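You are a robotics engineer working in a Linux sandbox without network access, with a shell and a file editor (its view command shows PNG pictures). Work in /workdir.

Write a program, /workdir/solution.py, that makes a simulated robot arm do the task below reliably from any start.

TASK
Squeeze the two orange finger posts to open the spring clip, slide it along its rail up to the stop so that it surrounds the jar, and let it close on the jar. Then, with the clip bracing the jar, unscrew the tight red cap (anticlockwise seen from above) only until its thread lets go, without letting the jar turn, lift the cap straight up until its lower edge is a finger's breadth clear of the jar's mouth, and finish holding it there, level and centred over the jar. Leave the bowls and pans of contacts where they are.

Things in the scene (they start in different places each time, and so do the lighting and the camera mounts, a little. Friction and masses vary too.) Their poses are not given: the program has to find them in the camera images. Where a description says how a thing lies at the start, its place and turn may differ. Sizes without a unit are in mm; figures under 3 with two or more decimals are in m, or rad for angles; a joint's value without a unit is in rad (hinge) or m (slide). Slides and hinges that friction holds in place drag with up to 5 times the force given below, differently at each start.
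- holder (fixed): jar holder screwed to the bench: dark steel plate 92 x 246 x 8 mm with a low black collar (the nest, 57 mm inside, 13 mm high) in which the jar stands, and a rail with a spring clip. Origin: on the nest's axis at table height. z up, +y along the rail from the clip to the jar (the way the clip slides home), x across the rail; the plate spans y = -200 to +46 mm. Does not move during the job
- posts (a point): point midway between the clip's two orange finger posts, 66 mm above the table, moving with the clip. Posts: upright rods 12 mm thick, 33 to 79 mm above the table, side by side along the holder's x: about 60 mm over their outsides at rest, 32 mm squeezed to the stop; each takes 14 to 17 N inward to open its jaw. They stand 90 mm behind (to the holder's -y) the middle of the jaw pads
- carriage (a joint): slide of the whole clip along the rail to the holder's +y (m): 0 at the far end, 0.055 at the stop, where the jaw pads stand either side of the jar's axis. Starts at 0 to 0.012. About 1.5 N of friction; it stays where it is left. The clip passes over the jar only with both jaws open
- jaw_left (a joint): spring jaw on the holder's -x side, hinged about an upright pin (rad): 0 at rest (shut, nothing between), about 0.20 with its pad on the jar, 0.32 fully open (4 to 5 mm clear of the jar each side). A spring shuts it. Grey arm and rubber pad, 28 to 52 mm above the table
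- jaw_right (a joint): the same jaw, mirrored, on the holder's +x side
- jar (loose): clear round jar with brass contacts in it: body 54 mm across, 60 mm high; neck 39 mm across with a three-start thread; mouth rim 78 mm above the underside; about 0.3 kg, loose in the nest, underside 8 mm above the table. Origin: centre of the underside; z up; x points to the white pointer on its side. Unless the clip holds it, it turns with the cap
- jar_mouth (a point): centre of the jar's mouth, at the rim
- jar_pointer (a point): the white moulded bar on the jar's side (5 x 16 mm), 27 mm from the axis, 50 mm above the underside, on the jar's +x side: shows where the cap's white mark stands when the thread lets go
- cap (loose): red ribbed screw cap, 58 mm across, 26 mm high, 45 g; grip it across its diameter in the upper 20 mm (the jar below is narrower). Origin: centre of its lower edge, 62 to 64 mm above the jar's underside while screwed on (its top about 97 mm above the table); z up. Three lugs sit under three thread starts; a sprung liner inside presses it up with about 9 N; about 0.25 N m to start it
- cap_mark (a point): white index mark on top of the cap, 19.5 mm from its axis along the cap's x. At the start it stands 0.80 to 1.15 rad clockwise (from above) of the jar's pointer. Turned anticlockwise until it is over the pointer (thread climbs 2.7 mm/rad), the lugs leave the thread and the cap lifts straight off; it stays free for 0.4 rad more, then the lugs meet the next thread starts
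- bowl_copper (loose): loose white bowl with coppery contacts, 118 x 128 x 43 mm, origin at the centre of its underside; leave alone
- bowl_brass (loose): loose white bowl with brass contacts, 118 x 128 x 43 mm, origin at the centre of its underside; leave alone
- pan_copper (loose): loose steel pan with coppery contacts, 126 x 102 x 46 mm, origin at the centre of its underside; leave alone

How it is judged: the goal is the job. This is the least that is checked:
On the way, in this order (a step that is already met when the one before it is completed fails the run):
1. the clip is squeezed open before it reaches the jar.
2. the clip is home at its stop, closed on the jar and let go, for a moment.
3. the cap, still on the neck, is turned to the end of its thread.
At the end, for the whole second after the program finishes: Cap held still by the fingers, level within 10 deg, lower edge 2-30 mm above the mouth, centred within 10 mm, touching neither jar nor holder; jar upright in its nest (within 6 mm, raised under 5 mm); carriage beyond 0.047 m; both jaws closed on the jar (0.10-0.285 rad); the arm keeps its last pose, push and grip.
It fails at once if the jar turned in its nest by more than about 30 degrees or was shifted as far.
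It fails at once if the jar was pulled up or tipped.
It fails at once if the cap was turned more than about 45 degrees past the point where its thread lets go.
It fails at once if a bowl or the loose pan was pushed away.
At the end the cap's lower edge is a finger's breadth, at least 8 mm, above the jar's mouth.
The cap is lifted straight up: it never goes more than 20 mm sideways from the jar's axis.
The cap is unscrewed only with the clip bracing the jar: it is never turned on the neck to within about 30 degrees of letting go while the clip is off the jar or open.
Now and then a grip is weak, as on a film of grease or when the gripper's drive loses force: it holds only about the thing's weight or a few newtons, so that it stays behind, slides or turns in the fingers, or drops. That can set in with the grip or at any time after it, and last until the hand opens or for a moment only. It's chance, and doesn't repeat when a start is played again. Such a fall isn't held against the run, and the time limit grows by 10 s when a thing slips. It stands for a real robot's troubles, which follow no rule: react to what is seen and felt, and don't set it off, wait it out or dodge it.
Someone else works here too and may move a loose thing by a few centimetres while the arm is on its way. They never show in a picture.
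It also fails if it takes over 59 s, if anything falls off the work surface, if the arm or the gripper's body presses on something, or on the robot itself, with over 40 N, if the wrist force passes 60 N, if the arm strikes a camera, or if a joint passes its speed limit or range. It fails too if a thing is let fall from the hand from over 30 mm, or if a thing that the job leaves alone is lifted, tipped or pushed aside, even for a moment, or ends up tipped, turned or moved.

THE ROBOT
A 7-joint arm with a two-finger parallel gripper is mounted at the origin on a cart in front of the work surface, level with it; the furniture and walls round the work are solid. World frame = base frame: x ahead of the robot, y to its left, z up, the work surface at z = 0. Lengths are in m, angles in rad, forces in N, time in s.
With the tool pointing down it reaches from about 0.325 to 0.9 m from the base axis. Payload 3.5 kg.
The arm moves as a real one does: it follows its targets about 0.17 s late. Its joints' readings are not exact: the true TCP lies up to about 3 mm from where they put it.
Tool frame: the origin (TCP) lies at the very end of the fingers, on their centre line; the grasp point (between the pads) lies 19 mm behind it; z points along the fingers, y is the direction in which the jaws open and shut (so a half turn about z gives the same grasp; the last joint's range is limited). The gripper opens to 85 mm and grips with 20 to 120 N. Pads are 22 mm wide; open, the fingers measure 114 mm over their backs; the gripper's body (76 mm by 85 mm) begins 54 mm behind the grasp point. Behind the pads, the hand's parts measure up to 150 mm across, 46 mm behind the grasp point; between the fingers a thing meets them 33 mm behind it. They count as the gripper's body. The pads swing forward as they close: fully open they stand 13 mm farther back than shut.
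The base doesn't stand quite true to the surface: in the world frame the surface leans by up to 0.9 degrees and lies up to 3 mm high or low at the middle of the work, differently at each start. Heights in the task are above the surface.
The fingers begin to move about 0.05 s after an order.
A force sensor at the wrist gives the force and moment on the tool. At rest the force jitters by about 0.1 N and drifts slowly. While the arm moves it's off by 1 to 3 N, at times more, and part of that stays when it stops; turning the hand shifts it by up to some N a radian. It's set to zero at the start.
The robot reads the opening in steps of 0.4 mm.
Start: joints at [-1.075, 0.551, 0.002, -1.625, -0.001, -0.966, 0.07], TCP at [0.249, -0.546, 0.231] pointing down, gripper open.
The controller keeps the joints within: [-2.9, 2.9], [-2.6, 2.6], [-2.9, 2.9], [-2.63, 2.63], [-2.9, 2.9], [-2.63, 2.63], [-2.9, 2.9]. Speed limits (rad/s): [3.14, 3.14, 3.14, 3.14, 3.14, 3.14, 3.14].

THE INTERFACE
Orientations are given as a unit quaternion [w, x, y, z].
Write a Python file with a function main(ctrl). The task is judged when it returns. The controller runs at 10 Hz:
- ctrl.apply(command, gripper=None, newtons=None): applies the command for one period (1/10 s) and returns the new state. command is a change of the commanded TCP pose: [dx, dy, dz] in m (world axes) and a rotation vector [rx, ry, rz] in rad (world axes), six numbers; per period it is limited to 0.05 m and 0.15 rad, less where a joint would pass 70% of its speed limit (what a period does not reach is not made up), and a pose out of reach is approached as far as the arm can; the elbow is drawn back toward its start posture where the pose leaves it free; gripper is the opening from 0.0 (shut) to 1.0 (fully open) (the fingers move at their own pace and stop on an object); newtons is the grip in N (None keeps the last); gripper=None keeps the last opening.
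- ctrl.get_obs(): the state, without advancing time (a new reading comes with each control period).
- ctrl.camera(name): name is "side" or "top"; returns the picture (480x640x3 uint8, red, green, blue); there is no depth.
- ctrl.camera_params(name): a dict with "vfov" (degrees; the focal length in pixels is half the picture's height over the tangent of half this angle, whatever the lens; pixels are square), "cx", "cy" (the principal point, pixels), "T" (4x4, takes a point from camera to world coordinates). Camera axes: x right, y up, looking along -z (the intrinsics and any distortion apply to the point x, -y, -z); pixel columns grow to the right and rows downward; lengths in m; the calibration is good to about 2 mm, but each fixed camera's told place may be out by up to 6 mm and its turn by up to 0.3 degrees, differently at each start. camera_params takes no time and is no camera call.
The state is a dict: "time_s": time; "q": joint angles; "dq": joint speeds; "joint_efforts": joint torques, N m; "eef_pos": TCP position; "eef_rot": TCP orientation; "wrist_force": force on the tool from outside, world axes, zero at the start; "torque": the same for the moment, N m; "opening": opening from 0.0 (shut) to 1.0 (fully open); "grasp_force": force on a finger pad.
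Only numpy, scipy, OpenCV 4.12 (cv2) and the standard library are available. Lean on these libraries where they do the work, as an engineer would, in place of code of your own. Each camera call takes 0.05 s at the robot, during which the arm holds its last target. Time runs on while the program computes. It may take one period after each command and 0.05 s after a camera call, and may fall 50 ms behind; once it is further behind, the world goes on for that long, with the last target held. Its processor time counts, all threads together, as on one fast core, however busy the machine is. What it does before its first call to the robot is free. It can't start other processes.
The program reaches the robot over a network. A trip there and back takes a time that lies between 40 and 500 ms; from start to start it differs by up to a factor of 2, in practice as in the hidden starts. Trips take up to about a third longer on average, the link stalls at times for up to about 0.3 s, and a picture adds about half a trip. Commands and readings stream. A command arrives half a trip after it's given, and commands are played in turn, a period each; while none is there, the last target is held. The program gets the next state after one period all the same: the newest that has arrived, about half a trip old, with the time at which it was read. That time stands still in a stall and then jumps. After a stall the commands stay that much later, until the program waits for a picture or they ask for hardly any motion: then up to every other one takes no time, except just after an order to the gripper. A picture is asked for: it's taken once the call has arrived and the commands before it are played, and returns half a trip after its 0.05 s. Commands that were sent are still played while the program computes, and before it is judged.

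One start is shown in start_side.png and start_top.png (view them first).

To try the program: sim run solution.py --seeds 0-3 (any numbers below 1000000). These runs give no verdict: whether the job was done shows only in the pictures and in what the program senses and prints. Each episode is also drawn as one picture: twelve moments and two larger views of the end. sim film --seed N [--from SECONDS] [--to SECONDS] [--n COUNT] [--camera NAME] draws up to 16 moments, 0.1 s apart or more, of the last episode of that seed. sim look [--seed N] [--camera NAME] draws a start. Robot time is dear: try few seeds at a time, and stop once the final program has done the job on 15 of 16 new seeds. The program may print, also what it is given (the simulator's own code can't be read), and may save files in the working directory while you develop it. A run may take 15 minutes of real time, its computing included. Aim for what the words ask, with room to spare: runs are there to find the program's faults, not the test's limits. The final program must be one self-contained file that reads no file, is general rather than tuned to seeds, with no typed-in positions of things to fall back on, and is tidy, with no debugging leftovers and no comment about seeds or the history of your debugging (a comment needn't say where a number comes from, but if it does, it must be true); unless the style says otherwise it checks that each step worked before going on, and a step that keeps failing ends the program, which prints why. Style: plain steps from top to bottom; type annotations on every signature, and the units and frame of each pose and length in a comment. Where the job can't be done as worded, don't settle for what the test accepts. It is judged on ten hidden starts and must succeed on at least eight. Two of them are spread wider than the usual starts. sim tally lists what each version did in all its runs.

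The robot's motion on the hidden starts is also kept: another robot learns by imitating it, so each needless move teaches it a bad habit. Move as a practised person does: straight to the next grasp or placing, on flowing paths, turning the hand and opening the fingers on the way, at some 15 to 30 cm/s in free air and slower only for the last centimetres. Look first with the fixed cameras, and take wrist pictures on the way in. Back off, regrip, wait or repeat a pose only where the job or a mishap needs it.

View /workdir/start_side.png

View /workdir/start_top.png

```bash
cd /workdir; ls -la; sim --help; sim run --help; sim look --help; sim film --help; python3 -V; nproc
```

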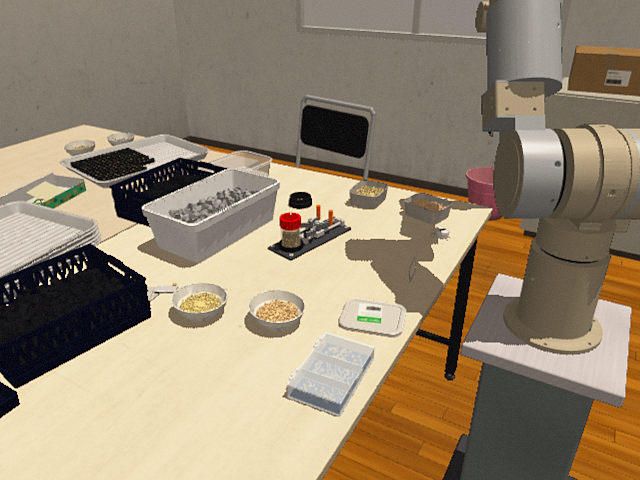

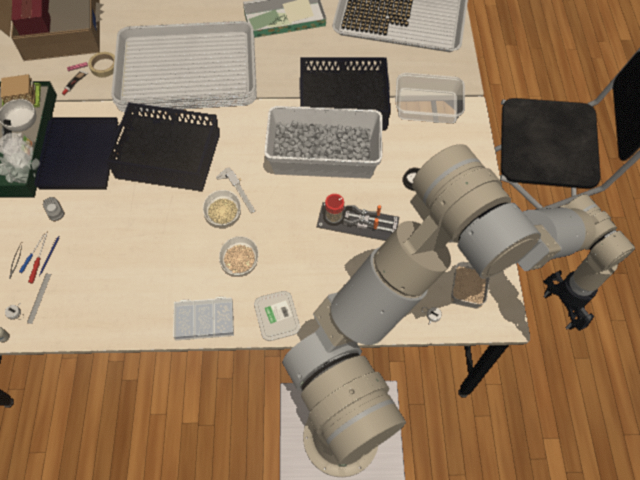

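```text
total 972
drwxr-xr-x  3 agent agent   4096 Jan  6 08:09 .
drwxr-xr-x 23 root  root    4096 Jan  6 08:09 ..
drwxr-xr-x  2 agent agent   4096 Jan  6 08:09 pics
-rw-r--r--  1 agent agent 537886 Jan  1  1970 start_side.png
-rw-r--r--  1 agent agent 440968 Jan  1  1970 start_top.png
usage: sim [-h] {run,look,film,tally} ...

positional arguments:
  {run,look,film,tally}

options:
  -h, --help            show this help message and exit
usage: sim run [-h] [--seeds SEEDS] [--film] program

positional arguments:
  program

options:
  -h, --help     show this help message and exit
  --seeds SEEDS
  --film
usage: sim look [-h] [--seed SEED] [--camera CAMERA]

options:
  -h, --help       show this help message and exit
  --seed SEED
  --camera CAMERA
usage: sim film [-h] [--seed SEED] [--from START] [--to STOP] [--n N]
                [--camera CAMERA]

options:
  -h, --help       show this help message and exit
  --seed SEED
  --from START
  --to STOP
  --n N
  --camera CAMERA
Python 3.13.15
4
```

```bash
cd /workdir; mkdir -p data; cat > grab.py <<'E'
import numpy as np, pickle, time, os
def main(ctrl):
    o=ctrl.get_obs(); print(o)
    d={'obs':o}
    for n in ('side','top'):
        d[n]=ctrl.camera(n); d[n+'_p']=ctrl.camera_params(n); print(d[n+'_p'], ctrl.get_obs()['time_s'])
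    d['side2']=ctrl.camera('side'); d['top2']=ctrl.camera('top')
    k=len(os.listdir('data'))
    pickle.dump(d,open('data/g_%d.pkl'%time.time_ns(),'wb'))
E
time sim run grab.py --seeds 0-1; ls data pics; sim look --seed 2; ls pics; sim tally
```

```text
seed 0: ran (2.07 s)
  peaks (forces smoothed over 0.04 s; joint_speed as a share of its limit): {'wrist_N': 0.3, 'joint_speed': 0.0}
  printed:
    {'time_s': 0.0, 'q': array([-1.07513088e+00,  5.60136449e-01,  3.21177680e-03, -1.62999202e+00,
            6.07456906e-05, -9.65511542e-01,  7.03050073e-02]), 'dq': array([-0.00487105, -0.0036288 , -0.0043303 ,  0.0008128 ,  0.0003448 ,
            0.00493635,  0.00068848]), 'joint_efforts': array([-6.77894012e-01, -6.58845708e+01, -5.72164935e+00,  1.70645473e+01,
           -1.22422046e+00, -6.52524332e-02,  7.44997553e-03]), 'eef_pos': array([ 0.24809358, -0.54194335,  0.22418156]), 'eef_rot': array([-0.00414435,  0.84123436, -0.54062432, -0.00573677]), 'wrist_force': array([0., 0., 0.]), 'torque': array([-0.0038241 , -0.00247357, -0.00575205]), 'grasp_force': 0.0, 'opening': 1.0003747072599531}
    {'vfov': 49.38641303627923, 'cx': 318.8088312983345, 'cy': 240.1109078120584, 'T': array([[-0.87101267,  0.21868044, -0.43990429, -0.03497049],
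           [-0.49095587, -0.41901558,  0.76379858,  1.03124091],
           [-0.01729894,  0.88125184,  0.47233033,  0.71489338],
           [ 0.        ,  0.        ,  0.        ,  1.        ]])} 0.1333
    {'vfov': 40.374786628659585, 'cx': 318.5535321010136, 'cy': 236.4028696151846, 'T': array([[-0.06264117,  0.8724887 , -0.48460247, -0.35018026],
           [-0.99802192, -0.0573502 ,  0.02575278,  0.0875984 ],
           [-0.00532304,  0.48525707,  0.87435533,  1.74991231],
           [ 0.        ,  0.        ,  0.        ,  1.        ]])} 0.3667
seed 1: ran (2.01 s)
  peaks (forces smoothed over 0.04 s; joint_speed as a share of its limit): {'wrist_N': 0.16, 'joint_speed': 0.0}
  printed:
    {'time_s': 0.0, 'q': array([-1.07530631e+00,  5.51425871e-01,  3.18153713e-03, -1.62456968e+00,
            5.40875812e-05, -9.65543258e-01,  7.02993670e-02]), 'dq': array([-0.00483827, -0.00022461,  0.00168708,  0.00363955,  0.00157289,
            0.00067662,  0.00142059]), 'joint_efforts': array([ 6.46563597e-01, -6.94818149e+01, -5.42626269e+00,  1.89742629e+01,
           -1.18826370e+00, -2.99790087e-02,  7.34387713e-03]), 'eef_pos': array([ 0.24991331, -0.54555856,  0.23110972]), 'eef_rot': array([-7.36881933e-04,  8.41204117e-01, -5.40717024e-01,  4.35800143e-04]), 'wrist_force': array([0., 0., 0.]), 'torque': array([ 0.00567618, -0.01298683,  0.00384229]), 'grasp_force': 0.0, 'opening': 1.0003747072599531}
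    {'vfov': 49.38641303627923, 'cx': 318.8088312983345, 'cy': 240.1109078120584, 'T': array([[-0.87949267,  0.23613472, -0.41319855, -0.00850094],
           [-0.47588811, -0.42758006,  0.76857387,  1.04276545],
           [ 0.00481151,  0.87259136,  0.48842723,  0.73300779],
           [ 0.        ,  0.        ,  0.        ,  1.        ]])} 0.125
    {'vfov': 40.374786628659585, 'cx': 318.5535321010136, 'cy': 236.4028696151846, 'T': array([[-0.09665463,  0.88259948, -0.46008265, -0.32915404],
           [-0.99526342, -0.09054379,  0.03539128,  0.09294913],
           [-0.0104213 ,  0.46132416,  0.88717046,  1.75294978],
           [ 0.        ,  0.        ,  0.        ,  1.        ]])} 0.3167
2 run
data:
g_1799222992844360026.pkl
g_1799222992920357950.pkl

pics:
picture: /workdir/pics/look_1.png
look_1.png
version 1, grab.py: 2 runs, on seeds 0-1; peak wrist force 0 N, highest fall 0 mm, largest shift of a thing to be left alone 0 mm
The program as it stands hasn't run.

real	0m10.199s
user	0m0.030s
sys	0m0.004s
```

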